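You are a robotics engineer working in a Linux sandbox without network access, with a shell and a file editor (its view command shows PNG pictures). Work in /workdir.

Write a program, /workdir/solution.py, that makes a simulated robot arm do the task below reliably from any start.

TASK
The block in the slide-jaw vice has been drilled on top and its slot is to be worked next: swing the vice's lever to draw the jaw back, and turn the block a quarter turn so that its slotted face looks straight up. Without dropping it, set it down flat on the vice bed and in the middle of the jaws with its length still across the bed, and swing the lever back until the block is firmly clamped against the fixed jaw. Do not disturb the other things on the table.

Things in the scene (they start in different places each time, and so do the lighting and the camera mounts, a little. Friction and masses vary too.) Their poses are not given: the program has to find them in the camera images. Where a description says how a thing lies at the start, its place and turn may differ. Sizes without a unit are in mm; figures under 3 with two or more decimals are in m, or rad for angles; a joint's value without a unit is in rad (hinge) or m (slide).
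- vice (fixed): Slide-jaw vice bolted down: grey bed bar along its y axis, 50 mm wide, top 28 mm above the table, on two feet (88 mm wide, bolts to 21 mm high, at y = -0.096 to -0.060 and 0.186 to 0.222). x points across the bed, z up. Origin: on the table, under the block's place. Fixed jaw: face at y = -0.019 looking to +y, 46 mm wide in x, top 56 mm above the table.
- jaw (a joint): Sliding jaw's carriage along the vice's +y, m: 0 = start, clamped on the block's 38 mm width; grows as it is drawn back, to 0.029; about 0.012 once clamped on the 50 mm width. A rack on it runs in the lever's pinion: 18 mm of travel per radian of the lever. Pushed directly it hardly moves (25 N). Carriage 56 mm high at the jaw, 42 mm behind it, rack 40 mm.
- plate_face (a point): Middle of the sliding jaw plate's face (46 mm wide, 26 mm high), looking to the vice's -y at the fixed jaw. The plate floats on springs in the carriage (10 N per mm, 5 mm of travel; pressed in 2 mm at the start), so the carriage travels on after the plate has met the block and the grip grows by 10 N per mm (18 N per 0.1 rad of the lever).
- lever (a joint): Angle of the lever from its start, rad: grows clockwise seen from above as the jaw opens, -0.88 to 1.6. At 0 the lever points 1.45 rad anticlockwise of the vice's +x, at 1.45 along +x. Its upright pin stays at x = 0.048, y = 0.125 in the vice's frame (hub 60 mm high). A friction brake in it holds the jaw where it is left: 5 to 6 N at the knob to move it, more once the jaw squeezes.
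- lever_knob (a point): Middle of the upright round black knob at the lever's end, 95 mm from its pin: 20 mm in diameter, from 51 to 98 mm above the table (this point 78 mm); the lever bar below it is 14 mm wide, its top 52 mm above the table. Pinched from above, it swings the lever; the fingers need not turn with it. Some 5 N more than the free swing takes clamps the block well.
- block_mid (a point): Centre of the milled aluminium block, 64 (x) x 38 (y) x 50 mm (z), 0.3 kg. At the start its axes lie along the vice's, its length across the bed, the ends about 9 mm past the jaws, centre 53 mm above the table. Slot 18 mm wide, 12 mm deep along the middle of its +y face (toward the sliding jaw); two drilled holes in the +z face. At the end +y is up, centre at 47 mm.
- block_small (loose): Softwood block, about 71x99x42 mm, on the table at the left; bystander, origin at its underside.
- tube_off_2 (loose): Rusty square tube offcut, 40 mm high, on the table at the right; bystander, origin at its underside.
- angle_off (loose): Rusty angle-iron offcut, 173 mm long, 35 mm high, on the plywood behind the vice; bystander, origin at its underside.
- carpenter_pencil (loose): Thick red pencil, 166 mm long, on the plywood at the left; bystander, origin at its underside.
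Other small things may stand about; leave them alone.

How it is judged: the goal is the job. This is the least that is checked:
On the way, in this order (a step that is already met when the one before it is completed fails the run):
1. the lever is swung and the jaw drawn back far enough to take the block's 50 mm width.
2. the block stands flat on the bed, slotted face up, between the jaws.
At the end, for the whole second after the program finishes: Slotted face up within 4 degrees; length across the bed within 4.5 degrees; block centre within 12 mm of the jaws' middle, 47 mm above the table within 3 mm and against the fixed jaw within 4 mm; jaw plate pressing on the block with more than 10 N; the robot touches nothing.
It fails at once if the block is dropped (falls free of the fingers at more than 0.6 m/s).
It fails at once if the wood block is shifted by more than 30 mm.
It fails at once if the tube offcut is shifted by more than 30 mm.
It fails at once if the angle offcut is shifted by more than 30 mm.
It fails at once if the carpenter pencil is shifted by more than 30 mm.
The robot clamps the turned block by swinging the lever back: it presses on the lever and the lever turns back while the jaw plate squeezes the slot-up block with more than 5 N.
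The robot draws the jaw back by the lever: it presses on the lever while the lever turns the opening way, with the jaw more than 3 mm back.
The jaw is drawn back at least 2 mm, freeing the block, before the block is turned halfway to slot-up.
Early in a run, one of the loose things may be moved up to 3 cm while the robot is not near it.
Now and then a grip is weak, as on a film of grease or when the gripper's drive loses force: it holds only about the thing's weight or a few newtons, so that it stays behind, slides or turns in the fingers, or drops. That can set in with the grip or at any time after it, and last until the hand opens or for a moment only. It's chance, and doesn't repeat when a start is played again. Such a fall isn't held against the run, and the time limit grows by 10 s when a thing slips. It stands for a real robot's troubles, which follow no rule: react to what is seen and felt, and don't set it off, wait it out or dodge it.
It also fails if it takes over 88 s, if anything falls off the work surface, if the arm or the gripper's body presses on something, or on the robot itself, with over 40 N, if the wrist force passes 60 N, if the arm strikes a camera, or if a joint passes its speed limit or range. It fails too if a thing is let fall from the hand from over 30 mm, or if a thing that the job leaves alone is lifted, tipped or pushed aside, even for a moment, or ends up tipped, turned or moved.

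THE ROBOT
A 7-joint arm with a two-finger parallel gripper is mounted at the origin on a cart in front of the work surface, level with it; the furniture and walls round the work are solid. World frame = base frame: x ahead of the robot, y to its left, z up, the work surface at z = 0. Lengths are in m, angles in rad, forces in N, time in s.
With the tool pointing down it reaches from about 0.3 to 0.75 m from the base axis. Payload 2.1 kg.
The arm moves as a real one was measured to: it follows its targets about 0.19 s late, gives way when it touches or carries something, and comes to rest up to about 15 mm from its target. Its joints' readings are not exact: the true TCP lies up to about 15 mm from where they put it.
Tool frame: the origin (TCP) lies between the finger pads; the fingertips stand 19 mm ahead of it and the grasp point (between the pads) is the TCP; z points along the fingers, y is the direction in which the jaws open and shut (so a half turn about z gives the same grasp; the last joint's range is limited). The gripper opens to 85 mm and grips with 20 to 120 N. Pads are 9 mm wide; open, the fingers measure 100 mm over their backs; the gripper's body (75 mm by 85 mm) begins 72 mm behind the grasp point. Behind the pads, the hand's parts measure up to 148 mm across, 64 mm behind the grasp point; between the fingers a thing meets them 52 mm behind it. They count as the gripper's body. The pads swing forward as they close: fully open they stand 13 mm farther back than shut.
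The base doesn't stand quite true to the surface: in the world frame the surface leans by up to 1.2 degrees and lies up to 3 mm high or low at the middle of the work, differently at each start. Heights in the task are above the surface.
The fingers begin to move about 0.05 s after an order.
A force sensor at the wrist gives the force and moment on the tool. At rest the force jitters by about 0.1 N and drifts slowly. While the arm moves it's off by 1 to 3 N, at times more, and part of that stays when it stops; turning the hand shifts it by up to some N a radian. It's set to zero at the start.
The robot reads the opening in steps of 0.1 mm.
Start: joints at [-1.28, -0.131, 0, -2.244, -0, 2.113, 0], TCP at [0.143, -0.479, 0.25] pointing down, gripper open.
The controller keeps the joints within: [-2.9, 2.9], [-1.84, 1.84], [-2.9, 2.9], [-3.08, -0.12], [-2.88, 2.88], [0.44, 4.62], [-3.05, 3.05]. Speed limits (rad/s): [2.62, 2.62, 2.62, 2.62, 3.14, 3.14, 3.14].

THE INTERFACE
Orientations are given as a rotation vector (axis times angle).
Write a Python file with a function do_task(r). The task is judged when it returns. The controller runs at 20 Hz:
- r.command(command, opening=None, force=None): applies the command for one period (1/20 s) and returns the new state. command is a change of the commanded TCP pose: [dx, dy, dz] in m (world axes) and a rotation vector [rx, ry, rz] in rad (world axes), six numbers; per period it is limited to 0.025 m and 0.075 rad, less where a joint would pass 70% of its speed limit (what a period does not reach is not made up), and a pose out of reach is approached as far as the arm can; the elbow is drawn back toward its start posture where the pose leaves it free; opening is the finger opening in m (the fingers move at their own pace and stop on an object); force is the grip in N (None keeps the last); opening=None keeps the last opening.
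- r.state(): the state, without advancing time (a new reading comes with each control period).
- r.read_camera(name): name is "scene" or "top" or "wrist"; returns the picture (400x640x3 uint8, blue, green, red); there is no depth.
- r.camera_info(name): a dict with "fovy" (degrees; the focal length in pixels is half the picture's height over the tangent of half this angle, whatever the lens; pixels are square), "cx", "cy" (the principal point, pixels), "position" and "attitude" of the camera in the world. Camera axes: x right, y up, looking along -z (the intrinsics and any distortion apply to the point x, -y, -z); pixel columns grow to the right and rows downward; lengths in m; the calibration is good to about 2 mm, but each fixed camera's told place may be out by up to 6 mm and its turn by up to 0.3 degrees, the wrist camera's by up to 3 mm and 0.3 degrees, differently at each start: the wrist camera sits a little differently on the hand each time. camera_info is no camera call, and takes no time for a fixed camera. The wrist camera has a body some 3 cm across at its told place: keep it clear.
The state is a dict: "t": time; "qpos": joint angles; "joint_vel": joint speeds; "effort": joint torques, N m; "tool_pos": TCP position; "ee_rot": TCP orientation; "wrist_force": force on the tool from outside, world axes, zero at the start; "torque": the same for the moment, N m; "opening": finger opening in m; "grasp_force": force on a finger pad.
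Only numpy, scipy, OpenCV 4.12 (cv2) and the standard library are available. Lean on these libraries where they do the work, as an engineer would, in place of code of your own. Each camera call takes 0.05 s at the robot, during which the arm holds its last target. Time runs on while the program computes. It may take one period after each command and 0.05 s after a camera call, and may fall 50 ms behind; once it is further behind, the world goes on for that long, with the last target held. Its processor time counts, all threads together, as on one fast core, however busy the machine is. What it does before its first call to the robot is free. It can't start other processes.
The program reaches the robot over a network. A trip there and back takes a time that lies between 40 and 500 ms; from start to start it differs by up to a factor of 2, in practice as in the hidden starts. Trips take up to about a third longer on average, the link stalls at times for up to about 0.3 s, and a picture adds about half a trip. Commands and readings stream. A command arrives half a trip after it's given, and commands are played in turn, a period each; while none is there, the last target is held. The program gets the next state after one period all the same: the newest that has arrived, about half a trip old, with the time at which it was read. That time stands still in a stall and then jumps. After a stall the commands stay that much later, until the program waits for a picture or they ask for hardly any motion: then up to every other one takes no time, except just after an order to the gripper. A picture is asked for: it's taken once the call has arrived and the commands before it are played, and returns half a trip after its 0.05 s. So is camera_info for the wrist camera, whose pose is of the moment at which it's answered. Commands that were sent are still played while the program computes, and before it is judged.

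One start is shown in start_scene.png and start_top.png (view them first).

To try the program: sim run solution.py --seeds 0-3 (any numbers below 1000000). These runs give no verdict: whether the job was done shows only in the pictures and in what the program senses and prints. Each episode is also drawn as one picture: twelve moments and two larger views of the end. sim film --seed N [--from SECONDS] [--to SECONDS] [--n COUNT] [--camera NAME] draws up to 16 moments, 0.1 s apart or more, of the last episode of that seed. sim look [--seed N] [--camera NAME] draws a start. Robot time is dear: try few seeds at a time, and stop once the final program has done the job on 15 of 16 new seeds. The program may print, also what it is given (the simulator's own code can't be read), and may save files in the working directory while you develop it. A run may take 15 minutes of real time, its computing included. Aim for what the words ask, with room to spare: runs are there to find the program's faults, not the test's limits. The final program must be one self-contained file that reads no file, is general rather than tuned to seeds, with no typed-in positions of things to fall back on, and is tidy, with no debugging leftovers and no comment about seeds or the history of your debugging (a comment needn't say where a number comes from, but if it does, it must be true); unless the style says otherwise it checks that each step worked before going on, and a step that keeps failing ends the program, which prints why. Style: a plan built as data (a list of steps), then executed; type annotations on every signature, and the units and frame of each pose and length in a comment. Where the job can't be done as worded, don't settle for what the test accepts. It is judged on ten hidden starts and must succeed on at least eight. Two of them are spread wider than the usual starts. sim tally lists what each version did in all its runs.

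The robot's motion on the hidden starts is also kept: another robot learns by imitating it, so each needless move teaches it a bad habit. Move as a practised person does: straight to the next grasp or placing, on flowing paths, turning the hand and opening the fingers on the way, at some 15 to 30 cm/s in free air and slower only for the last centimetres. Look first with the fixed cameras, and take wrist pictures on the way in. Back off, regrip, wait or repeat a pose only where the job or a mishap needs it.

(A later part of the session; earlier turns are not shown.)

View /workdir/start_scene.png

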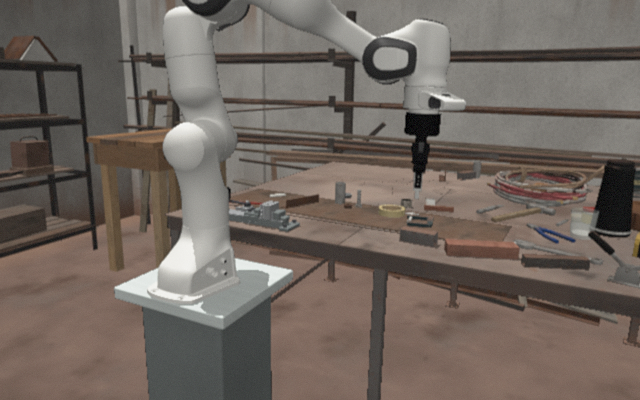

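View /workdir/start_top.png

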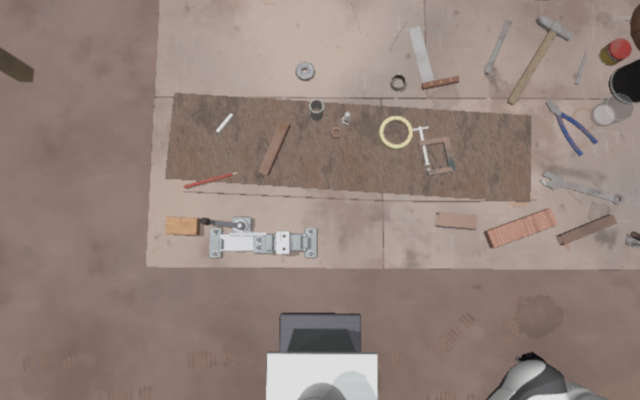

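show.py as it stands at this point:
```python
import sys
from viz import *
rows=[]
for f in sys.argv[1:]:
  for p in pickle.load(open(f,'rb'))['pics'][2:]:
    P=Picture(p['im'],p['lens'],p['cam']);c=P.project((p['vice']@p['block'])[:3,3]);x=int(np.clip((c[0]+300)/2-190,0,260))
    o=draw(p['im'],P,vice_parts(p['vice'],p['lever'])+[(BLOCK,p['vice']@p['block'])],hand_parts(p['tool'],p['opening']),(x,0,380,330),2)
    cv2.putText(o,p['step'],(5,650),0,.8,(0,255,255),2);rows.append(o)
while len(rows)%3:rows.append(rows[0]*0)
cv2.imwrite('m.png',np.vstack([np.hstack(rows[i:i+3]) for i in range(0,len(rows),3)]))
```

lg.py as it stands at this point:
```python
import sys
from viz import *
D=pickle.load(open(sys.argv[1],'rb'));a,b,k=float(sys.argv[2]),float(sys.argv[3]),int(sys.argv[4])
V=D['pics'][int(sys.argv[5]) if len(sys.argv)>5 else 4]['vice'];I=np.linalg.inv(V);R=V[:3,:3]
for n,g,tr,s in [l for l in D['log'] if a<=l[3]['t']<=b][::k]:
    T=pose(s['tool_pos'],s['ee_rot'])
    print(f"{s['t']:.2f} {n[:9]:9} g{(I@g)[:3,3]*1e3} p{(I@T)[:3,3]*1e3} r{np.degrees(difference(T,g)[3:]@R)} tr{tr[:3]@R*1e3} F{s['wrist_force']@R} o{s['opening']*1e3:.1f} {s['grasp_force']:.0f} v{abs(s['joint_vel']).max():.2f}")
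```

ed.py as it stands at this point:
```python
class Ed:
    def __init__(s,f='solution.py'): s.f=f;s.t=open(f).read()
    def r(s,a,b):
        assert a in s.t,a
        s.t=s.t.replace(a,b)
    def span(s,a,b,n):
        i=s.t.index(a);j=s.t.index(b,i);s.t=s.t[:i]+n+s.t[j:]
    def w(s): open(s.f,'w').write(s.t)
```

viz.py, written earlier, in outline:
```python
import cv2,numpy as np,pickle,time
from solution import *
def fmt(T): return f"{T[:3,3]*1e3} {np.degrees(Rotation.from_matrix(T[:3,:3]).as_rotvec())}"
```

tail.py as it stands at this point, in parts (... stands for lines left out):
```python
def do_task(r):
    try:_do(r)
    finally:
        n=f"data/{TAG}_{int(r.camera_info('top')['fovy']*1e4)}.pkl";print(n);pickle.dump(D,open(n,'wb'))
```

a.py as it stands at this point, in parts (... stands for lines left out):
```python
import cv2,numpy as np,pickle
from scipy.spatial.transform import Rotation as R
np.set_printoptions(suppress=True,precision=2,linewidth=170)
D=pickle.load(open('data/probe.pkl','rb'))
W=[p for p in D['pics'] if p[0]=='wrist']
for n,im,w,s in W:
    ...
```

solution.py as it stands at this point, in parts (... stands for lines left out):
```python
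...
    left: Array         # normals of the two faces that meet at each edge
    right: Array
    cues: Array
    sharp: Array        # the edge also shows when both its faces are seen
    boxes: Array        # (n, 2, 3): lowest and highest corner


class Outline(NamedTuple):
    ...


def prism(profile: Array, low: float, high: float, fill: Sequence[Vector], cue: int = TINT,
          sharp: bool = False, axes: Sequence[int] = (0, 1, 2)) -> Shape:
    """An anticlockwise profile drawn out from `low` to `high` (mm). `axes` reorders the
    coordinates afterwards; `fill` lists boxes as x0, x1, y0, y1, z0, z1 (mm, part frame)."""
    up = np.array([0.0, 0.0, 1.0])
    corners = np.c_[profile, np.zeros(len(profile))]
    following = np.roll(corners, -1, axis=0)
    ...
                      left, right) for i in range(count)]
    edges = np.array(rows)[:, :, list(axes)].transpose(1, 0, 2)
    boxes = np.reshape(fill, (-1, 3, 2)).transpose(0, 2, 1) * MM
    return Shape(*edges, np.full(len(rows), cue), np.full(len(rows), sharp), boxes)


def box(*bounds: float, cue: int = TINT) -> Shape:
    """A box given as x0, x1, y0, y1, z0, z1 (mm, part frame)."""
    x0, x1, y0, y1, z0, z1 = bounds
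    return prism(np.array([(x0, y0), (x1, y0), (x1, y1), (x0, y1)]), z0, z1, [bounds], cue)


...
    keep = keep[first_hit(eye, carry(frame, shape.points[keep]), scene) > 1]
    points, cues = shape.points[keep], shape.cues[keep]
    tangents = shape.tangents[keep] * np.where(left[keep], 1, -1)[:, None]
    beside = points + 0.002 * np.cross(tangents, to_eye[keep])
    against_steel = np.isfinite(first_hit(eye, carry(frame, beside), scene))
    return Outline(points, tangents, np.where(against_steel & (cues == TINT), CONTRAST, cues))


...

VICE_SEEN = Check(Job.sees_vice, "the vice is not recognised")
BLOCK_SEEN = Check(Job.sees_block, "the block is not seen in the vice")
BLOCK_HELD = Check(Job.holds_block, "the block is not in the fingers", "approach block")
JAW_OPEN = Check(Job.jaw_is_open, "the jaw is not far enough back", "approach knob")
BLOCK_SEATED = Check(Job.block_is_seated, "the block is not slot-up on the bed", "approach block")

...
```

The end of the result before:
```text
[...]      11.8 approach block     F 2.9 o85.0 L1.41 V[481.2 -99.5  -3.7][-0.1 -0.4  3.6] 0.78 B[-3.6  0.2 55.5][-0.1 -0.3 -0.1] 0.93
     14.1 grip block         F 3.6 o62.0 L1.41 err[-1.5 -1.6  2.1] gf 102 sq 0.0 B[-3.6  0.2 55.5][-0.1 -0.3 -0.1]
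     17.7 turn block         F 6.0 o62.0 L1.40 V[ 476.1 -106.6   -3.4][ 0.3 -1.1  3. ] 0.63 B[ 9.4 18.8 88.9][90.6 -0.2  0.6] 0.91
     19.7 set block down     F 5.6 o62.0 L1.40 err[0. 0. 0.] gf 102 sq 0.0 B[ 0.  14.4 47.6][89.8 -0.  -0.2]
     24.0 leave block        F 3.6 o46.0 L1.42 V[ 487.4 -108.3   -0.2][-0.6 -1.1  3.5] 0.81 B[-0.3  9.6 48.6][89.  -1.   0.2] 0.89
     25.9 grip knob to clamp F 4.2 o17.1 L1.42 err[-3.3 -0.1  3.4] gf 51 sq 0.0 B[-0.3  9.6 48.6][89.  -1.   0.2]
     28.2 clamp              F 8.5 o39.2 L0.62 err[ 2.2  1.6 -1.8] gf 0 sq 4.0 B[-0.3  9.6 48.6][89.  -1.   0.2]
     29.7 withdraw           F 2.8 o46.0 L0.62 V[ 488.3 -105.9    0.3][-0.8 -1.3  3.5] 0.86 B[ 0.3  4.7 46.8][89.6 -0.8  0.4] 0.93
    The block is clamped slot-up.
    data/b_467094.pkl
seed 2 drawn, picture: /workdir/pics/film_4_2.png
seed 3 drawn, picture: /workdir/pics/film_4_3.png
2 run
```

```bash
cd /workdir; sed -i "s/\['fovy'\]\*1e4/['position'][0]*1e6/" tail.py; python3 show.py data/b_467094.pkl; python3 lg.py data/b_467094.pkl 12.6 21.4 2;python3 lg.py data/b_467094.pkl 23 26.4 2 5
```

View /workdir/m.png

```text
Traceback (most recent call last):
  File "/workdir/lg.py", line 5, in <module>
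    for n,g,tr,s in [l for l in D['log'] if a<=l[3]['t']<=b][::k]:
        ^^^^^^^^
ValueError: too many values to unpack (expected 4)
Traceback (most recent call last):
  File "/workdir/lg.py", line 5, in <module>
    for n,g,tr,s in [l for l in D['log'] if a<=l[3]['t']<=b][::k]:
        ^^^^^^^^
ValueError: too many values to unpack (expected 4)
```

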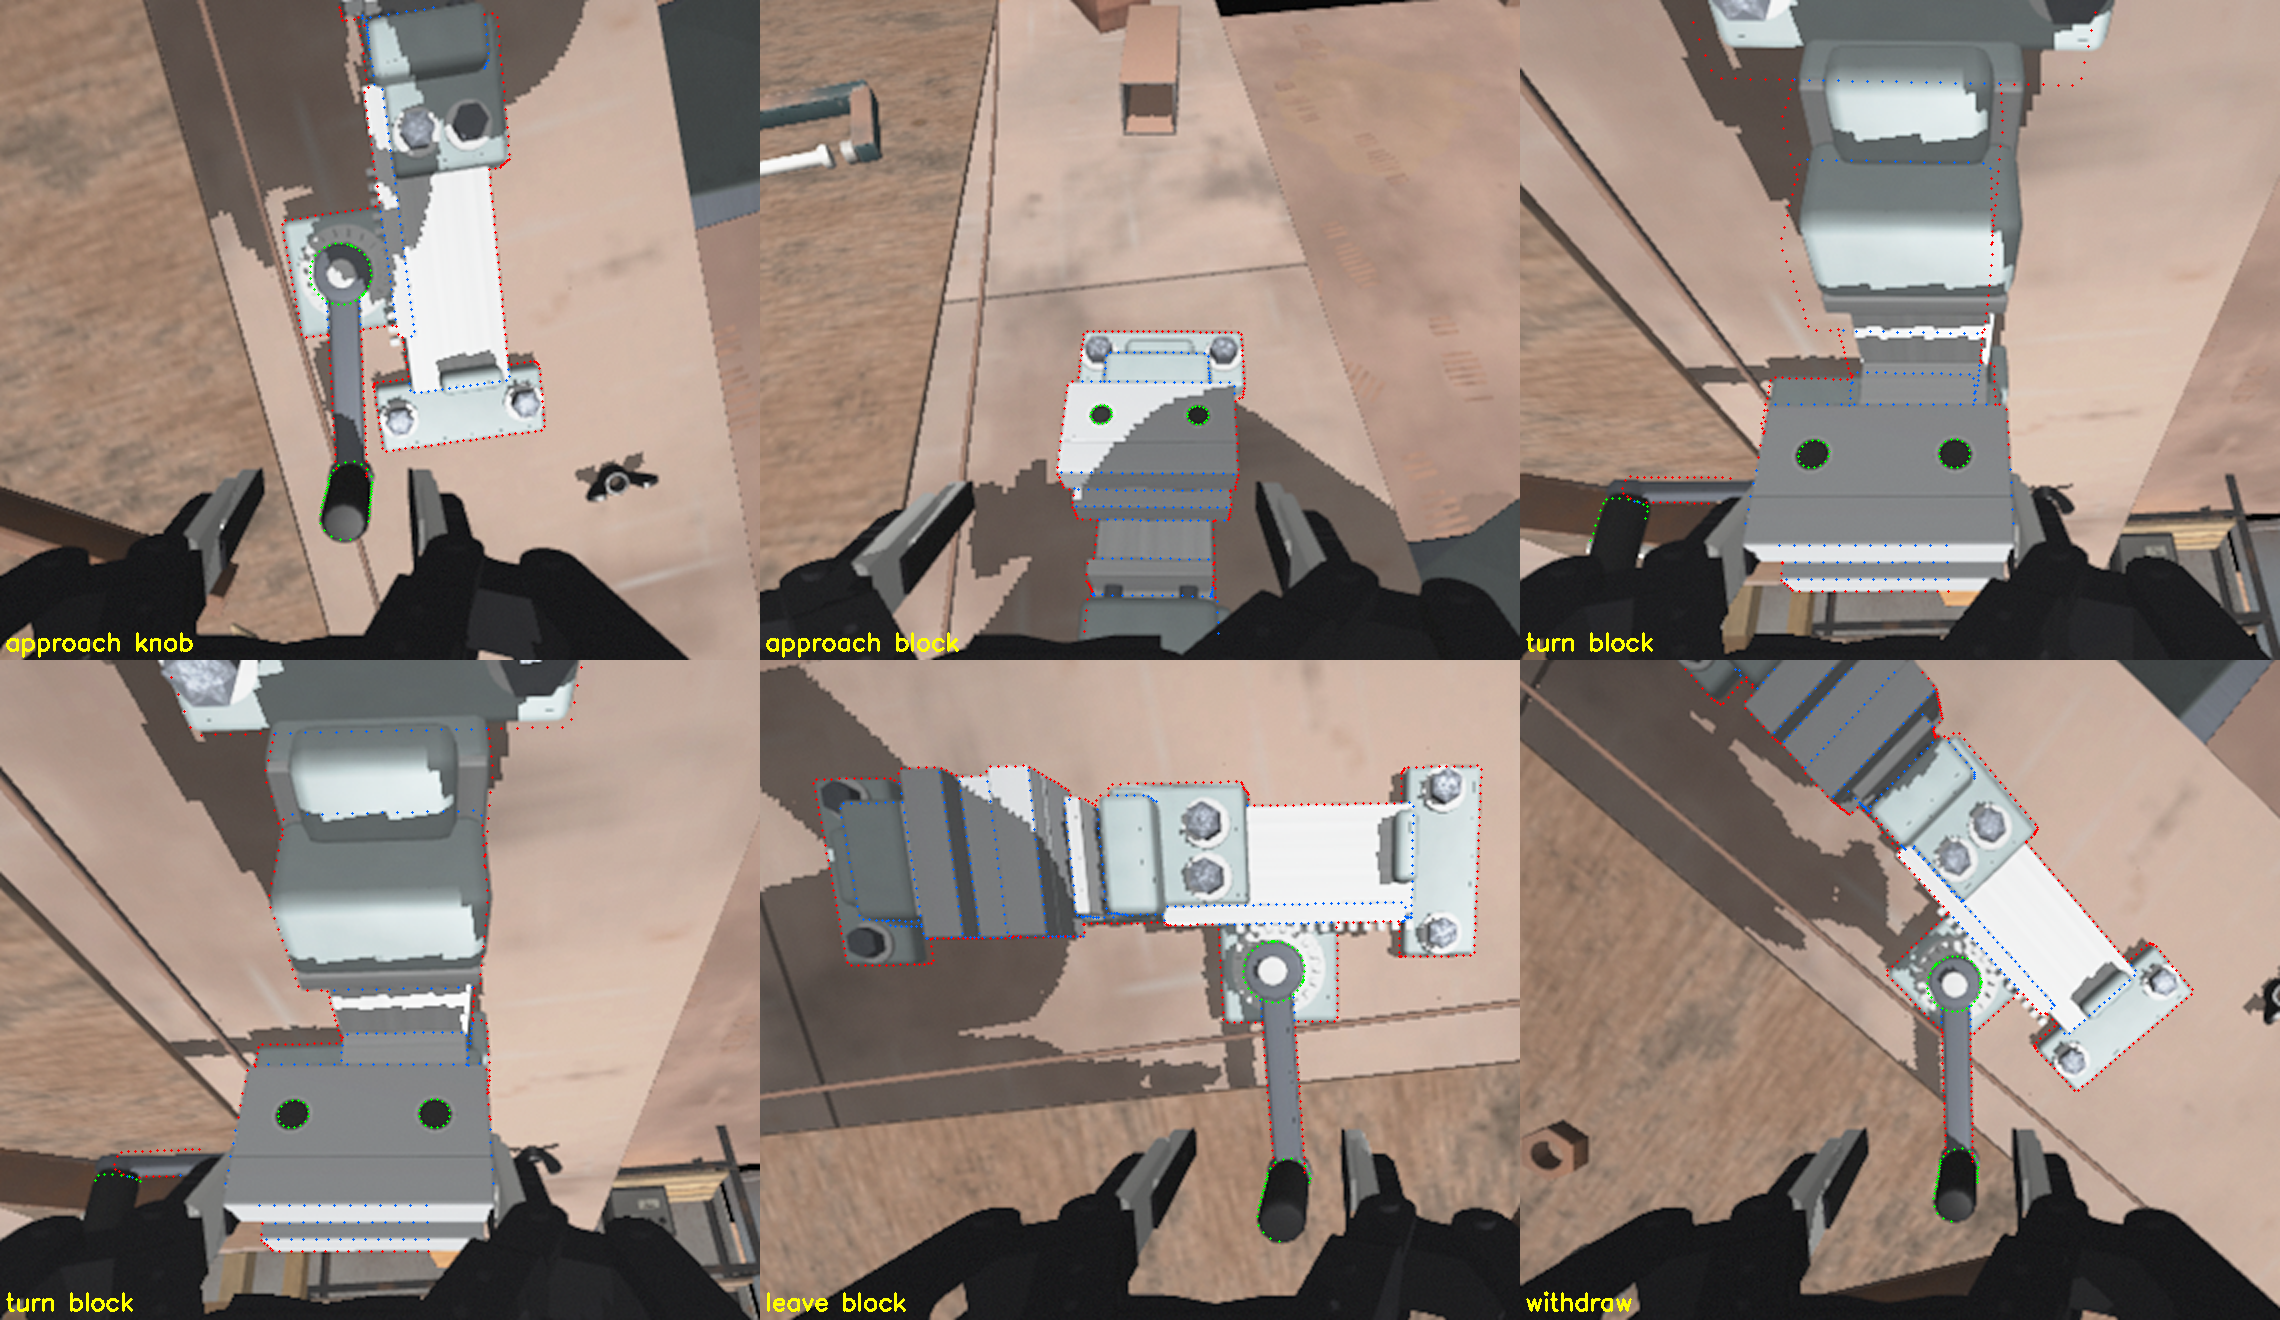

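```bash
cd /workdir; sed -i 's/for n,g,tr,s in/for n,g,tr,s,*_ in/' lg.py; python3 - <<'E'
from ed import Ed
e=Ed()
e.r('''    sharp: Array        # the edge also shows when both its faces are seen
''','''    sharp: Array        # the edge also shows when both its faces are seen
    radii: Array        # of rounded edges
''')
e.r('sharp: bool = False, axes','sharp: bool = False, radius: float = 0.0, axes')
e.r('''    rows = []
''','''    normals /= np.linalg.norm(normals, axis=1, keepdims=True)
    rows = []
''')
e.r('np.full(len(rows), cue), np.full(len(rows), sharp), boxes','*(np.full(len(rows), value) for value in (cue, sharp, radius * MM)), boxes')
e.r('def box(*bounds: float, cue: int = TINT)','def box(*bounds: float, cue: int = TINT, radius: float = 0.0)')
e.r('z0, z1 (mm, part frame)."""\n    x0','z0, z1 (mm, part frame), its edges rounded by `radius` (mm)."""\n    x0')
e.r('    return prism(np.array([(x0, y0), (x1, y0), (x1, y1), (x0, y1)]), z0, z1, [bounds], cue)','    profile = np.array([(x0, y0), (x1, y0), (x1, y1), (x0, y1)])\n    return prism(profile, z0, z1, [bounds], cue, radius=radius)')
e.r('''    beside = points + 0.002 * np.cross(tangents, to_eye[keep])
    against_steel = np.isfinite(first_hit(eye, carry(frame, beside), scene))
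''','''    outward = np.cross(tangents, to_eye[keep])
    outward /= np.linalg.norm(outward, axis=1, keepdims=True)
    against_steel = np.isfinite(first_hit(eye, carry(frame, points + 0.002 * outward), scene))
    points = points + shape.radii[keep, None] * (outward - shape.left[keep] - shape.right[keep])
''')
e.w()
E
cat > bundle.py <<'E'
import glob
from viz import *
pics=[p for f in glob.glob('data/[ab]_*.pkl') for i,p in enumerate(pickle.load(open(f,'rb'))['pics']) if i>1 and (f[5],i) not in(('a',5),('b',4))]
for p in pics:p['clamped']=p['lever']<.1 or (p['step']=='approach block' and roll_of(p['block'])<.2)
D=pickle.load(open('data/probe.pkl','rb'))
for (n,im,ci,s),v in zip([p for p in D['pics'] if p[0]=='wrist'][1:],[(496.9,-80.9,8.8),(503.6,-80.2,7.4),(504.6,-81.8,6.5),(500.8,-77.2,8.5),(495.1,-80.4,.5)]):
    pics.append(dict(step='probe',im=im,lens=ci,cam=pose(ci['position'],ci['attitude']),tool=pose(s['tool_pos'],s['ee_rot']),opening=.085,vice=pose(np.array(v)*MM,(0,.01,-.141)),lever=0,block=pose((0,0,.053)),clamped=True))
# group,bounds,free mask,radius
B=[(0,[-25,25,-64,188,0,28],'001100',.5),(0,[-44,44,-96,-60,0,12],'000001',2.5),(0,[-44,44,186,222,0,12],'000001',2.5),
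(0,[-23,23,-50,-25,28,56],'111101',3),(0,[-23,23,-25,-19,28,56],'001000',0),(0,[24,74,97,153,0,27],'011101',2.5),(0,[-17,17,-65,-48,28,42],'111001',3),
(1,[-24,22,30,51,28,56],'111101',3),(1,[-23,23,17,25,30,56],'000100',0),(1,[-32,18,30,87,16,41],'111111',2.5),(1,[19,27,50,158,29,40],'111100',0),(2,[0,95,-7,7,44,52],'001110',1)]
bd=np.array([b[1] for b in B],float);mask=np.array([[c=='1' for c in b[2]] for b in B]);bias=0
posts=np.array([[13,40,57],[10,56,95.]]);hole=np.array([18,-4.5,4.])
def aff(o,n):
    o=np.reshape(o,(3,2));n=np.reshape(n,(3,2));s=np.ptp(n,axis=1)/np.ptp(o,axis=1);T=np.diag([*s,1.]);T[:3,3]=(n[:,0]-s*o[:,0])*MM;return T
def allb(bd,po,h): return [*bd]+[[x-r,x+r,-r,r,a,b] for x,(r,a,b) in zip((0,95),po)]+[[-32,32,-19,19,-25,25]]+[[s*h[0]-h[2],s*h[0]+h[2],h[1]-h[2],h[1]+h[2],25,25.1] for s in(-1,1)]
G=[b[0] for b in B]+[2,2,3,3,3]
body=Shape(*[f[BLOCK.cues!=DARK] for f in BLOCK[:-1]],BLOCK.boxes[:3])
def frames(p,x):
    V=nudged(p['vice'],x[:6]*[.001,.001,.001,.01,.01,.01]);l=0 if abs(p['lever'])<.1 else p['lever']+x[6]*.01
    b=pose((0,0,.053)) if p['clamped'] else nudged(p['block'],x[7:]*[.001,.001,.001,.01,.01,.01])
    return [f for _,f in vice_parts(V,l)]+[V@b],(V,l,b)
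from scipy.sparse import lil_matrix
for reach in(5,3,2,2):
    sh=[box(*d,radius=b[3]) for d,b in zip(bd,B)]+[post(x,0,*q,DARK) for x,q in zip((0,95),posts)]+[body]+[post(s*hole[0],*hole[1:],25,25.1,DARK) for s in(-1,1)]
    C=[]
    for p in pics:
        P=Picture(p['im'],p['lens'],p['cam']);F,_=frames(p,np.zeros(13));parts=[(s,F[g]) for s,g in zip(sh,G)]
        E=[P.seen(q,parts+hand_parts(p['tool'],p['opening'])) for q in parts];px,n,c=trace_all(P,E,parts)
        st=np.arange(-reach,reach+.01,.25);S=cv2.GaussianBlur(P.strength(px+st[:,None,None]*n,n,c),(1,7),0);b=(S*(1-.4*(st[:,None]/reach)**2)).argmax(0)
        C.append((P,E,px+st[b,None]*n,n,np.clip(S[b,np.arange(len(b))],0,1)*np.where(c==CONTRAST,.5,1),c))
    k=mask.sum();old=allb(bd,posts,hole)
    def un(x):
        n=bd.copy();n[mask]+=x[:k];return n,posts+x[k:k+6].reshape(2,3),hole+x[k+6:k+9],bias+x[k+9]
    def r1(i,g,x):
        u=un(g);A=[aff(o,n) for o,n in zip(old,allb(*u[:3]))];F,_=frames(pics[i],x);P,E,t,n,w,c=C[i]
        return (((P.project(np.concatenate([carry(F[gg]@a,e.points) for gg,a,e in zip(G,A,E)]))-t)*n).sum(1)+u[3]*(c==TINT))*w
    K=k+10;N=K+13*len(pics);Js=[];rs=[]
    for i in range(len(pics)):
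        r=r1(i,np.zeros(K),np.zeros(13));J=np.zeros((len(r),N))
        for j in range(K):J[:,j]=(r1(i,np.eye(K)[j]*.01,np.zeros(13))-r)/.01
        for j in range(13):J[:,K+13*i+j]=(r1(i,np.zeros(K),np.eye(13)[j]*.01)-r)/.01
        Js.append(J);rs.append(r)
    J=np.vstack(Js);r=np.concatenate(rs);x=np.zeros(N)
    for it in range(10):
        w=1/np.sqrt(1+((r+J@x)/.3)**2);x=-np.linalg.solve(J.T@(J*w[:,None])+.1*np.eye(N),J.T@(r*w))
    bd,posts,hole,bias=un(x[:K])
    for i,p in enumerate(pics):p['vice'],p['lever'],p['block']=frames(p,x[K+13*i:K+13*i+13])[1]
    print(abs(r).mean(),abs(r+J@x).mean(),bias)
print(bd,posts,hole)
for p in pics:print(p['step'],fmt(p['vice']),round(p['lever'],3),fmt(p['block']))
E
python3 bundle.py;  python3 lg.py data/b_467094.pkl 12.6 21.4 2;python3 lg.py data/b_467094.pkl 23 26.4 2 6
```

```text
0.7210777772511758 0.4993333107258732 -0.25917116795773676
0.3985297660001053 0.39064090878797203 -0.28944123296803786
0.30900245934268133 0.3059646408581326 -0.2846802613592612
0.3057775639112145 0.30558022988954575 -0.2857182518764656
[[-25.   25.  -61.6 188.    0.   28. ]
 [-44.   44.  -96.  -60.    0.   12.5]
 [-44.   44.  186.  222.    0.   12.9]
 [-24.4  24.  -50.1 -23.2  28.   55.8]
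 [-23.   23.  -24.3 -19.   28.   56. ]
 [ 24.   74.7  96.9 152.9   0.   27. ]
 [-17.4  17.8 -66.3 -48.   28.   35.6]
 [-24.5  24.2  31.4  51.5  28.   59.2]
 [-23.   23.   17.   24.6  30.   56. ]
 [-33.2  19.4  29.2  87.4  11.7  35.9]
 [ 19.2  27.8  49.3 158.4  29.   40. ]
 [  0.   95.   -6.9   7.2  45.6  52. ]] [[13.2 41.5 52.7]
 [ 9.7 54.5 95. ]] [18.1 -4.2  4.1]
approach knob [521.3 -43.    5.4] [ 0.3 -1.1 -6.8] 0 [ 0.  0. 53.] [0. 0. 0.]
approach block [515.2 -38.3   5. ] [ 0.6  0.6 -6.6] 1.416 [ 0.  0. 53.] [0. 0. 0.]
turn block [510.8 -44.8  -0.4] [ 0.3 -1.3 -6.8] 1.42 [ 7.7 20.8 89.1] [90.9  0.6 -1.4]
leave block [519.9 -47.    4.5] [ 0.2 -1.1 -6.7] 1.411 [-0.1  9.7 48.2] [89.4 -0.1  0.3]
withdraw [522.6 -45.5   6.6] [ 0.2 -1.1 -6.7] 0.613 [-0.2  5.5 46.2] [90.4 -0.1  0.6]
approach knob [544.2   7.9   8.3] [-0.5 -0.4 11.2] 0 [ 0.  0. 53.] [0. 0. 0.]
approach block [534.   13.    7.8] [-0.1  0.  11.3] 1.433 [ 0.  0. 53.] [0. 0. 0.]
turn block [530.6   2.8   2.9] [-0.1 -0.4 10.4] 1.413 [10.3 19.  90.2] [90.7 -1.1  3.6]
approach block [533.9   8.6  10.1] [ 0.2  0.1 11.3] 1.371 [ 3.5 10.4 47.8] [99.5  0.6  0.1]
turn block [534.1   9.5  11.3] [ 1.  -1.  11.6] 1.384 [-2.9  5.7 78.7] [77.6 -1.5 -1.9]
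leave block [541.    2.2   8.7] [-1.1 -0.1 11.1] 1.411 [ 6.2 10.8 48. ] [89.7 -0.5 -1.3]
withdraw [542.6   5.6   8.9] [-0.8 -0.1 11. ] 0.614 [ 5.5  5.1 46.7] [90.  -0.1  0.3]
probe [497.2 -81.2   8.5] [-0.4  1.1 -8. ] 0 [ 0.  0. 53.] [0. 0. 0.]
probe [504.6 -80.2   9.3] [ 0.1 -0.4 -7.7] 0 [ 0.  0. 53.] [0. 0. 0.]
probe [508.  -80.3   9.8] [ 0.  -1.2 -8. ] 0 [ 0.  0. 53.] [0. 0. 0.]
probe [500.8 -76.2   9. ] [ 0.2  1.3 -8. ] 0 [ 0.  0. 53.] [0. 0. 0.]
probe [494.6 -81.4   2.9] [-0.4 -0.1 -8. ] 0 [ 0.  0. 53.] [0. 0. 0.]
12.62 grip bloc g[ 2.2 23.6 79.4] p[  3.6  33.4 101.1] r[-0.9 -0.2  0.8] tr[-4.7 -0.2  0.8] F[-0.7 -0.3  1.1] o85.0 0 v0.16
12.72 grip bloc g[ 1.4 14.3 69.6] p[-1.2 26.1 92.2] r[-0.9  0.4  0.5] tr[-3.9  0.9  0.9] F[ 0.9 -0.1  1.1] o85.0 0 v0.24
12.82 grip bloc g[ 1.   5.9 61.1] p[-5.8 18.1 80.2] r[-0.8  0.9  0.1] tr[-3.   1.8  1.3] F[-0.7  1.3  0.5] o85.0 0 v0.29
12.93 grip bloc g[ 0.9  0.2 55.4] p[-9.  10.7 68. ] r[-0.5  1.2 -0.3] tr[-2.   2.5  2.1] F[-1.5  0.2 -0.5] o85.0 0 v0.29
13.03 grip bloc g[ 0.9 -2.1 53. ] p[-9.8  4.3 57.8] r[-0.2  1.3 -0.7] tr[-0.8  3.2  3.2] F[-1.   0.5 -0.3] o85.0 0 v0.24
13.12 grip bloc g[ 0.9 -2.5 52.6] p[-9.  -0.3 51.9] r[ 0.1  1.2 -0.9] tr[1.3 3.6 4.4] F[-0.5 -0.2 -0.6] o85.0 0 v0.16
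13.22 grip bloc g[ 0.9 -2.5 52.6] p[-7.1 -3.2 49.3] r[ 0.4  0.9 -1.1] tr[3.4 4.  5.4] F[-0.7 -0.2 -0.8] o85.0 0 v0.08
13.32 grip bloc g[ 0.9 -2.5 52.6] p[-5.5 -3.5 49.1] r[ 0.6  0.7 -1.1] tr[4.6 4.2 6. ] F[-0.5  0.4 -0.2] o85.0 0 v0.05
13.43 grip bloc g[ 0.9 -2.5 52.6] p[-4.1 -3.1 49.1] r[ 0.7  0.5 -0.9] tr[5.3 4.2 6.9] F[-0.7 -0.1 -0.2] o85.0 0 v0.04
13.53 grip bloc g[ 0.9 -2.5 52.6] p[-3.  -2.9 49.2] r[ 0.7  0.4 -0.6] tr[6.3 4.3 7.8] F[-0.8  0.3 -0.1] o85.0 0 v0.04
13.62 grip bloc g[ 0.9 -2.5 52.6] p[-2.1 -2.9 49.7] r[ 0.6  0.3 -0.5] tr[6.9 4.4 8.4] F[-0.6 -0.  -0.2] o85.0 0 v0.02
13.72 grip bloc g[ 0.9 -2.5 52.6] p[-1.2 -2.6 50.4] r[ 0.5  0.2 -0.3] tr[7.2 4.4 8.8] F[-0.7  0.2 -0.8] o85.0 0 v0.03
13.82 grip bloc g[ 0.9 -2.5 52.6] p[-0.2 -2.2 51.1] r[ 0.4  0.1 -0.2] tr[7.3 4.2 9.1] F[-0.2 -0.2 -0.6] o85.0 0 v0.04
13.92 grip bloc g[ 0.9 -2.5 52.6] p[ 0.5 -1.8 51.7] r[ 0.4 -0.  -0.1] tr[7.3 3.9 9.2] F[-0.1  0.2 -0.5] o81.4 0 v0.03
14.03 grip bloc g[ 0.9 -2.5 52.6] p[ 1.  -1.4 52.2] r[ 0.3 -0.1 -0. ] tr[7.3 3.6 9.2] F[-3.   3.8  3.4] o65.3 2 v0.09
14.12 grip bloc g[ 0.9 -2.5 52.6] p[ 2.   1.1 53.4] r[ 0.3 -0.2  0.3] tr[6.8 2.3 8.8] F[-0.1  0.8 -3.4] o61.9 100 v0.03
14.22 turn bloc g[ 0.9 -2.4 52.7] p[ 1.9  1.3 53.4] r[ 0.3 -0.2  0.3] tr[6.5 1.2 8.6] F[-0.7  0.4 -3.1] o61.9 100 v0.01
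14.32 turn bloc g[ 0.8 -1.  54.2] p[ 2.1  0.1 53.6] r[ 0.3 -0.3  0.2] tr[6.3 1.  8.5] F[-0.2  0.9 -3.5] o61.9 100 v0.03
14.43 turn bloc g[ 0.6  3.2 58.5] p[ 2.4 -0.9 53.8] r[ 0.3 -0.3  0.1] tr[5.9 1.  8.1] F[-0.3  0.9 -3. ] o61.9 100 v0.02
14.52 turn bloc g[ 0.2  8.9 65.7] p[ 3.2  0.1 54.6] r[ 0.3 -0.4  0.2] tr[5.3 0.4 7.6] F[-0.9 -0.2 -4.2] o61.9 100 v0.03
14.62 turn bloc g[ 0.  12.9 74.7] p[ 6.8  4.7 58.6] r[ 0.5 -0.9  0.5] tr[ 4.  -0.4  7. ] F[-0.8  0.2 -3.5] o61.9 100 v0.09
14.72 turn bloc g[ 0.  13.  78.9] p[10.5 10.7 66.8] r[-5.5 -1.4  0.8] tr[ 2.6 -1.   6.1] F[-0.5  0.5 -3.2] o61.9 100 v0.18
14.82 turn bloc g[ 0.  13.  80.3] p[11.5 17.2 76.2] r[-11.6  -1.6   0.9] tr[ 1.7 -1.5  5.2] F[-0.1  2.  -3.9] o61.9 100 v0.27
14.92 turn bloc g[ 0.  13.1 81.3] p[ 8.  21.7 82. ] r[-15.7  -1.    0.6] tr[ 1.2 -1.8  4.7] F[-2.1  1.8 -2.8] o61.9 100 v0.52
15.02 turn bloc g[ 0.  13.2 82.1] p[ 4.8 23.4 83.7] r[-17.3  -0.2   0.5] tr[ 0.9 -2.1  4.3] F[-1.5  1.2 -2.5] o61.9 100 v0.76
15.12 turn bloc g[ 0.  13.3 82.8] p[ 3.1 19.2 83.4] r[-17.2   0.5   0.2] tr[ 0.8 -2.3  4. ] F[-0.9  1.4 -1.7] o61.9 100 v1.01
15.22 turn bloc g[ 0.  13.3 83.3] p[ 2.2 13.6 82.8] r[-17.4   0.9  -0. ] tr[ 0.6 -2.2  3.8] F[ 0.   1.5 -3.6] o61.9 100 v1.21
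15.32 turn bloc g[ 0.  13.4 83.7] p[ 0.8  8.7 82. ] r[-15.5   1.3  -0.2] tr[ 0.6 -1.9  3.6] F[-1.1  0.4 -1.5] o61.9 100 v1.40
15.43 turn bloc g[ 0.  13.4 84.1] p[-0.3  7.  81.6] r[-14.    1.5  -0.3] tr[ 0.6 -1.4  3.5] F[-0.4  0.1 -2.3] o61.9 100 v1.50
15.53 turn bloc g[ 0.  13.5 84.3] p[-0.1  6.5 82.2] r[-12.9   1.4  -0.2] tr[ 0.5 -0.9  3.5] F[-1.  -1.1 -3. ] o61.9 100 v1.40
15.62 turn bloc g[ 0.  13.5 84.6] p[ 0.1  7.4 82.9] r[-11.7   1.4  -0.2] tr[ 0.5 -0.4  3.4] F[-1.  -0.3 -2.1] o61.9 100 v1.37
15.72 turn bloc g[ 0.  13.6 84.8] p[ 1.2  8.5 83.2] r[-11.2   1.2  -0. ] tr[0.4 0.  3.4] F[-0.   0.2 -2.6] o61.9 100 v1.22
15.82 turn bloc g[ 0.  13.6 85.1] p[ 2.3  9.4 84. ] r[-11.6   0.7  -0. ] tr[0.2 0.3 3.3] F[-0.5  0.6 -2.1] o61.9 100 v1.13
15.92 turn bloc g[ 0.  13.7 85.3] p[ 0.9 10.5 84.5] r[-12.8   0.4   0.1] tr[0.1 0.5 3.2] F[-0.4  1.5 -2.4] o61.9 100 v1.09
16.02 turn bloc g[ 0.  13.7 85.5] p[-2.6 11.9 84.6] r[-13.2   0.4   0.1] tr[0.3 0.6 3.1] F[-0.2  0.2 -2.2] o61.9 100 v1.08
16.12 turn bloc g[ 0.  13.8 85.8] p[-5.6 12.9 84.7] r[-14.7   0.5   0.3] tr[0.6 0.6 3. ] F[-1.   0.2 -2.7] o61.9 100 v1.02
16.23 turn bloc g[ 0.  13.9 86. ] p[-7.4 13.4 84.8] r[-14.8   0.5   0.4] tr[1.  0.6 2.9] F[-0.4 -0.3 -2.2] o61.9 100 v0.96
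16.32 turn bloc g[ 0.  13.9 86.1] p[-8.3 13.3 84.5] r[-11.8   0.7   0.4] tr[1.4 0.6 2.8] F[-0.2  0.6 -1.8] o61.9 100 v0.87
16.43 turn bloc g[ 0.  13.9 86.1] p[-8.5 11.  83.3] r[-7.1  0.7  0.3] tr[2.1 0.9 3. ] F[-0.2 -0.1 -3.1] o61.9 100 v0.66
16.52 turn bloc g[ 0.  13.9 86.1] p[-8.1  7.  81.5] r[-3.5  0.5  0.1] tr[3.6 2.5 4.1] F[-0.3 -1.9 -3.7] o61.9 100 v0.38
16.62 turn bloc g[ 0.  13.9 86.1] p[-7.2  4.8 80.5] r[-1.7  0.2  0. ] tr[6.  5.7 6. ] F[-1.3 -0.7 -3.7] o61.9 100 v0.18
16.73 turn bloc g[ 0.  13.9 86.1] p[-5.4  6.7 81.5] r[-1.   0.   0.1] tr[6.8 7.2 7. ] F[-1.4 -1.5 -3.5] o61.9 100 v0.12
16.79 turn bloc g[ 0.  13.9 86.1] p[-3.7 10.  83.3] r[-0.6 -0.1  0.2] tr[7.  6.7 6.9] F[-1.  -0.9 -3.1] o61.9 100 v0.12
16.79 turn bloc g[ 0.  13.9 86.1] p[-3.7 10.  83.3] r[-0.6 -0.1  0.2] tr[7.  6.7 6.9] F[-1.  -0.9 -3.1] o61.9 100 v0.12
17.02 turn bloc g[ 0.  13.9 86.1] p[ 1.1 20.1 87.9] r[-0.1 -0.7  0.9] tr[6.4 4.  6. ] F[ 0.1  0.5 -3.1] o61.9 100 v0.04
17.49 turn bloc g[ 0.  13.8 85.7] p[ 2.  17.3 88.8] r[ 0.2 -0.8  0.5] tr[5.7 3.6 5.1] F[-0.5 -0.3 -3.3] o61.9 100 v0.02
17.59 turn bloc g[ 0.  13.7 84.2] p[ 2.  16.8 88.7] r[ 0.2 -0.8  0.4] tr[5.3 3.6 4.7] F[-0.2  0.1 -3. ] o61.9 100 v0.02
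17.69 turn bloc g[ 0.  13.6 83.1] p[ 1.7 16.5 88.2] r[ 0.7 -0.9  0.5] tr[5.  2.7 4.3] F[-0.5 -0.1 -2.7] o61.9 100 v0.04
17.79 turn bloc g[ 0.  13.6 83. ] p[ 1.2 16.3 87. ] r[ 1.1 -0.8  0.5] tr[4.8 1.9 3.8] F[-0.9 -0.2 -2.9] o61.9 100 v0.04
17.89 turn bloc g[ 0.  13.6 83. ] p[ 0.8 16.3 86.2] r[ 1.2 -0.4  0.2] tr[4.7 1.4 3. ] F[-1.  -0.2 -3.2] o61.9 100 v0.13
17.99 turn bloc g[ 0.  13.6 83. ] p[ 1.3 16.8 86.1] r[ 1.1 -0.  -0.2] tr[4.3 0.7 2.1] F[-0.7 -0.1 -2.3] o61.9 100 v0.10
18.09 turn bloc g[ 0.  13.6 83. ] p[ 1.8 17.4 85.9] r[ 1.   0.2 -0.5] tr[ 3.7 -0.5  1.5] F[-0.3  0.1 -2.4] o61.9 100 v0.05
18.41 set block g[-0.3 13.2 82.7] p[ 2.2 16.2 85. ] r[ 0.5  0.2 -0.4] tr[ 3.1 -0.8  1.4] F[-0.5  0.5 -2.2] o61.9 100 v0.01
18.51 set block g[-2.  11.1 81. ] p[ 2.1 15.8 84.9] r[ 0.3  0.3 -0.4] tr[ 2.7 -1.1  0.9] F[-0.6  0.7 -2.7] o61.9 100 v0.02
18.62 set block g[-4.1  8.5 79. ] p[ 2.  15.2 84.9] r[ 0.2  0.5 -0.4] tr[ 2.3 -1.5  0.3] F[-0.7  0.5 -2.3] o61.9 100 v0.07
18.72 set block g[-5.1  7.3 78. ] p[ 0.9 13.6 83.7] r[ 0.3  0.7 -0.6] tr[ 1.8 -1.8  0. ] F[-0.   0.7 -2.2] o61.9 100 v0.10
18.82 set block g[-5.2  7.2 77.9] p[-1.8 10.5 80.7] r[ 0.4  0.7 -0.7] tr[ 1.6 -1.9 -0. ] F[-0.3  0.8 -2.4] o61.9 100 v0.11
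18.92 set block g[-5.2  7.2 77.9] p[-4.1  7.2 77.7] r[ 0.5  0.7 -0.8] tr[ 1.6 -1.6  0.4] F[-1.   0.1 -3.2] o61.9 100 v0.10
18.97 set block g[-5.2  7.2 77.9] p[-4.7  6.1 76.7] r[ 0.6  0.6 -0.8] tr[ 1.6 -1.2  0.7] F[-0.9  0.4 -3.3] o61.9 100 v0.08
18.97 set block g[-5.2  7.3 76.5] p[-4.7  6.1 76.7] r[ 0.6  0.6 -0.8] tr[ 1.6 -1.2  0.7] F[-0.9  0.4 -3.3] o61.9 100 v0.08
19.22 set block g[-5.1  7.3 72.2] p[-3.9  6.5 76.2] r[ 0.6  0.2 -0.6] tr[ 1.  -0.9  1.4] F[-0.8  0.2 -2.9] o61.9 100 v0.03
19.32 set block g[-5.1  7.3 65.9] p[-3.6  7.6 76.2] r[ 0.5  0.1 -0.5] tr[ 0.6 -1.1  1.7] F[-0.5  0.3 -2.5] o61.9 100 v0.02
19.42 set block g[-5.   7.4 58.9] p[-3.1  8.2 76.1] r[ 0.5  0.1 -0.4] tr[ 0.3 -1.5  1.1] F[-0.6  0.1 -2.9] o61.9 100 v0.04
19.52 set block g[-5.   7.4 52. ] p[-2.5  8.2 74.9] r[ 0.3 -0.1 -0.5] tr[-0.2 -1.6 -0.3] F[-0.4 -0.1 -2.5] o61.9 100 v0.09
19.61 set block g[-4.9  7.4 46.7] p[-2.1  8.1 71.8] r[ 0.1 -0.2 -0.4] tr[-0.8 -1.6 -2.1] F[-0.7 -0.6 -2.2] o61.9 100 v0.12
19.72 set block g[-4.9  7.5 44.2] p[-2.5  8.4 65.8] r[-0.2 -0.3 -0.2] tr[-1.3 -1.8 -4.2] F[-0.5 -0.9 -2.2] o61.9 100 v0.13
19.82 set block g[-4.9  7.5 41.7] p[-3.6  8.7 58.6] r[-0.4 -0.3 -0.1] tr[-1.5 -2.2 -6.5] F[-0.2 -0.1 -2.3] o61.9 100 v0.15
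19.91 set block g[-4.9  7.5 39.3] p[-5.1  8.9 51.3] r[-0.6 -0.2  0.1] tr[-1.2 -2.5 -7.3] F[-1.4  0.3 -3.5] o61.9 100 v0.15
20.02 set block g[-4.9  7.5 36.8] p[-6.8  9.  44.4] r[-0.7 -0.2  0.3] tr[-0.5 -2.9 -6.5] F[-3.  -0.4 17.4] o61.9 102 v0.14
20.12 leave blo g[-6.8  9.  44.4] p[-6.1  8.8 44.5] r[ 0.2 -0.2  0.1] tr[0. 0. 0.] F[-2.1 -0.4  3.3] o61.9 100 v0.06
20.22 leave blo g[-6.8  9.  44.4] p[-6.1  8.7 44.5] r[ 0.3 -0.3  0.1] tr[0. 0. 0.] F[-3.1 -0.4  5.8] o61.9 101 v0.06
20.32 leave blo g[-6.8  9.  44.4] p[-6.1  8.6 43.7] r[ 0.4 -0.4  0.1] tr[0. 0. 0.] F[-0.4 -0.8  0.6] o66.7 0 v0.06
20.42 leave blo g[-6.8  9.  44.4] p[-6.8  9.5 42.5] r[ 0.5 -0.2  0.1] tr[0. 0. 0.] F[-0.9 -0.5 -0.2] o81.5 0 v0.03
20.52 leave blo g[-6.8  9.  44.9] p[-6.7 11.2 42.8] r[ 0.5 -0.3  0.2] tr[-0.  -1.   0.8] F[-0.7 -0.2 -0.2] o85.0 0 v0.03
20.62 leave blo g[-6.7  9.  48.7] p[-6.6 12.5 43.1] r[ 0.6 -0.3  0.3] tr[-0.1 -2.1  1.1] F[-0.4  0.3  0. ] o85.0 0 v0.03
20.72 leave blo g[-6.7  9.  58.7] p[-6.4 13.1 43.4] r[ 0.7 -0.3  0.4] tr[-0.2 -2.9  1.1] F[-0.5  0.2 -0.3] o85.0 0 v0.03
20.82 leave blo g[-6.7  9.1 76.6] p[-6.3 13.  43.6] r[ 0.7 -0.3  0.3] tr[-0.2 -3.3  1.4] F[-0.8  0.1  0.1] o85.0 0 v0.03
20.92 leave blo g[ -6.6   9.2 100.7] p[-6.1 12.4 44.3] r[ 0.7 -0.2  0.1] tr[-0.3 -3.4  1.9] F[-0.7  0.2 -0.2] o85.0 0 v0.10
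21.01 leave blo g[ -0.6  15.5 114.1] p[-5.2 10.6 47.2] r[ 2.8 -0.2  4.8] tr[-0.3 -3.3  2.3] F[-0.3  0.9 -0.4] o85.0 0 v0.15
21.12 leave blo g[  6.8  23.  119.5] p[-1.8  7.8 57.9] r[ 5.2 -0.9 10.5] tr[-0.6 -3.1  2.5] F[-1.1  0.1 -0.8] o85.0 0 v0.32
21.22 leave blo g[ 14.1  30.5 123.8] p[ 2.1  6.  77.9] r[ 7.8 -1.9 16.2] tr[-0.9 -2.7  2.7] F[-2.6  1.5 -0.9] o85.0 0 v0.50
21.32 leave blo g[ 21.4  38.1 127.5] p[  7.    5.3 101.7] r[10.  -2.9 20.2] tr[-1.  -2.4  2.8] F[-0.7  0.5  1.8] o85.0 0 v0.76
23.02 leave blo g[ 89.7 119.2 151.6] p[ 76.5 104.  152.1] r[ 1.5 -6.8 13.4] tr[4.4 0.5 0.1] F[-0.7  0.1  0.8] o46.0 0 v0.86
23.12 leave blo g[ 94.4 124.  153. ] p[ 80.8 107.9 153.1] r[ 1.3 -7.2 14. ] tr[ 4.1  0.6 -0.2] F[-0.7 -0.5  0.4] o46.0 0 v0.79
23.22 leave blo g[ 97.1 126.8 153.8] p[ 85.6 112.1 154.4] r[ 1.  -6.8 12.7] tr[ 4.   0.9 -0.4] F[-0.1  0.2 -0.4] o46.0 0 v0.88
23.32 leave blo g[ 98.1 127.8 154.1] p[ 92.9 117.6 157.7] r[ 0.6 -5.3  9.1] tr[ 3.9  1.4 -1. ] F[-0.2 -0.1  0.3] o46.0 0 v0.93
23.41 leave blo g[ 98.3 128.  154.2] p[ 98.3 123.5 159.8] r[ 0.5 -3.4  5. ] tr[ 3.3  1.8 -2.4] F[1.  0.7 0.4] o46.0 0 v0.84
23.52 leave blo g[ 98.3 128.  154.2] p[101.1 128.4 158.5] r[ 0.1 -1.2  1. ] tr[ 2.2  1.2 -3.7] F[0.  0.8 0.9] o46.0 0 v0.56
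23.62 leave blo g[ 98.3 128.  154.2] p[100.6 130.3 154.5] r[-0.3  0.3 -1.3] tr[ 1.8  0.1 -2.9] F[1.  0.7 0.9] o46.0 0 v0.31
23.72 leave blo g[ 98.3 128.  154.2] p[ 99.1 130.4 150.1] r[-0.6  1.3 -2.5] tr[ 2.  -0.3 -0.8] F[0.1 0.2 0.5] o46.0 0 v0.16
23.82 leave blo g[ 98.3 128.  154.2] p[ 97.5 129.8 146.9] r[-0.8  2.  -3.2] tr[ 2.5 -0.5  1.2] F[ 0.  -0.1  0.5] o46.0 0 v0.10
24.32 grip knob g[ 98.4 128.  154.1] p[ 97.5 128.7 145.7] r[-0.9  2.2 -3.2] tr[ 2.6 -0.6  3.3] F[0.2 0.1 0.3] o46.0 0 v0.02
24.42 grip knob g[ 99.9 128.  153.1] p[ 97.6 128.7 145.8] r[-0.8  2.2 -3.1] tr[ 2.7 -0.8  5.2] F[0.2 0.1 0.3] o46.0 0 v0.01
24.52 grip knob g[105.  128.1 149.7] p[ 97.8 128.7 146.1] r[-0.8  2.2 -2.8] tr[ 2.8 -1.   7. ] F[-0.1  0.   0.1] o46.0 0 v0.09
24.62 grip knob g[113.8 128.3 142.7] p[ 99.7 129.1 146.9] r[-0.6  1.8 -2.1] tr[ 2.5 -1.2  8. ] F[ 0.3  0.2 -0.3] o46.0 0 v0.15
24.72 grip knob g[123.9 128.5 132.5] p[102.8 129.  147.7] r[-0.4  1.2 -1.1] tr[ 2.2 -1.3  8.1] F[-0.7 -0.4 -0.4] o46.0 0 v0.18
24.82 grip knob g[132.6 128.7 120.4] p[108.2 128.2 147.1] r[-0.3  0.6 -0.2] tr[ 2.3 -1.2  7.7] F[-1.2  0.8  0.4] o46.0 0 v0.17
24.92 grip knob g[138.8 128.8 106.9] p[116.7 127.2 142.1] r[-0.1 -0.   0.4] tr[ 2.4 -1.   6.9] F[-0.3  0.7  0.3] o46.0 0 v0.29
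25.02 grip knob g[141.9 128.9  94.1] p[124.8 126.3 131.4] r[-0.1 -0.3  0.8] tr[ 2.7 -0.8  6.2] F[0.  1.5 0.3] o46.0 0 v0.37
25.06 grip knob g[142.8 128.9  85.3] p[127.6 125.9 125.4] r[-0.1 -0.3  0.9] tr[ 2.9 -0.6  5.9] F[-0.6  0.4  0.3] o46.0 0 v0.39
25.22 grip knob g[142.9 128.9  81.6] p[134.  125.2  99.3] r[-0.2 -0.   1. ] tr[ 3.4 -0.3  6. ] F[ 0.3  0.5 -0.8] o46.0 0 v0.33
25.32 grip knob g[142.9 128.9  81. ] p[135.7 125.3  86.3] r[-0.3  0.2  1. ] tr[5.1 0.6 6.6] F[-0.4 -0.2 -2.1] o46.0 0 v0.21
25.42 grip knob g[142.9 128.9  81. ] p[137.4 125.7  80.2] r[-0.3  0.2  1. ] tr[6.6 1.5 7.5] F[-0.2  0.5 -0.8] o46.0 0 v0.09
25.52 grip knob g[142.9 128.9  81. ] p[139.3 126.1  79.4] r[-0.2 -0.   1. ] tr[6.9 2.  7.7] F[-0.6  0.1 -0.1] o46.0 0 v0.04
25.62 grip knob g[142.9 128.9  81. ] p[141.8 126.7  81.7] r[-0.2 -0.3  1. ] tr[6.7 2.4 7. ] F[-0.5  0.3  0. ] o46.0 0 v0.06
25.71 grip knob g[142.9 128.9  81. ] p[144.4 127.2  84.1] r[-0.1 -0.7  1. ] tr[6.  2.8 5.8] F[-0.2 -0.1  0.3] o46.0 0 v0.06
25.82 grip knob g[142.9 128.9  81. ] p[146.5 127.6  86.1] r[-0.1 -0.9  1. ] tr[4.8 3.  4.3] F[0.1 0.5 0.1] o46.0 0 v0.03
25.92 grip knob g[142.9 128.9  81. ] p[147.2 127.8  86.8] r[-0. -1.  1.] tr[3.7 3.3 2.9] F[0.4 0.1 0.1] o32.5 0 v0.01
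26.02 grip knob g[142.9 128.9  81. ] p[147.2 128.   86.5] r[-0. -1.  1.] tr[2.8 3.5 1.7] F[-0.9  1.4  8.5] o17.8 20 v0.05
26.12 grip knob g[142.9 128.9  81. ] p[147.2 128.1  86.7] r[-0.  -0.9  1. ] tr[1.8 3.7 0.2] F[-1.3 -0.1  3.6] o16.7 50 v0.01
26.22 clamp     g[142.9 129.1  81. ] p[147.1 128.1  86.7] r[-0.  -0.9  0.9] tr[ 0.6  3.9 -0.6] F[-0.9 -0.2  3.1] o16.7 50 v0.01
26.32 clamp     g[142.8 131.   81. ] p[147.1 128.1  86.7] r[-0.  -0.9 -0.4] tr[-0.4  4.1 -1.2] F[-0.5 -0.1  3.4] o16.7 50 v0.02
```

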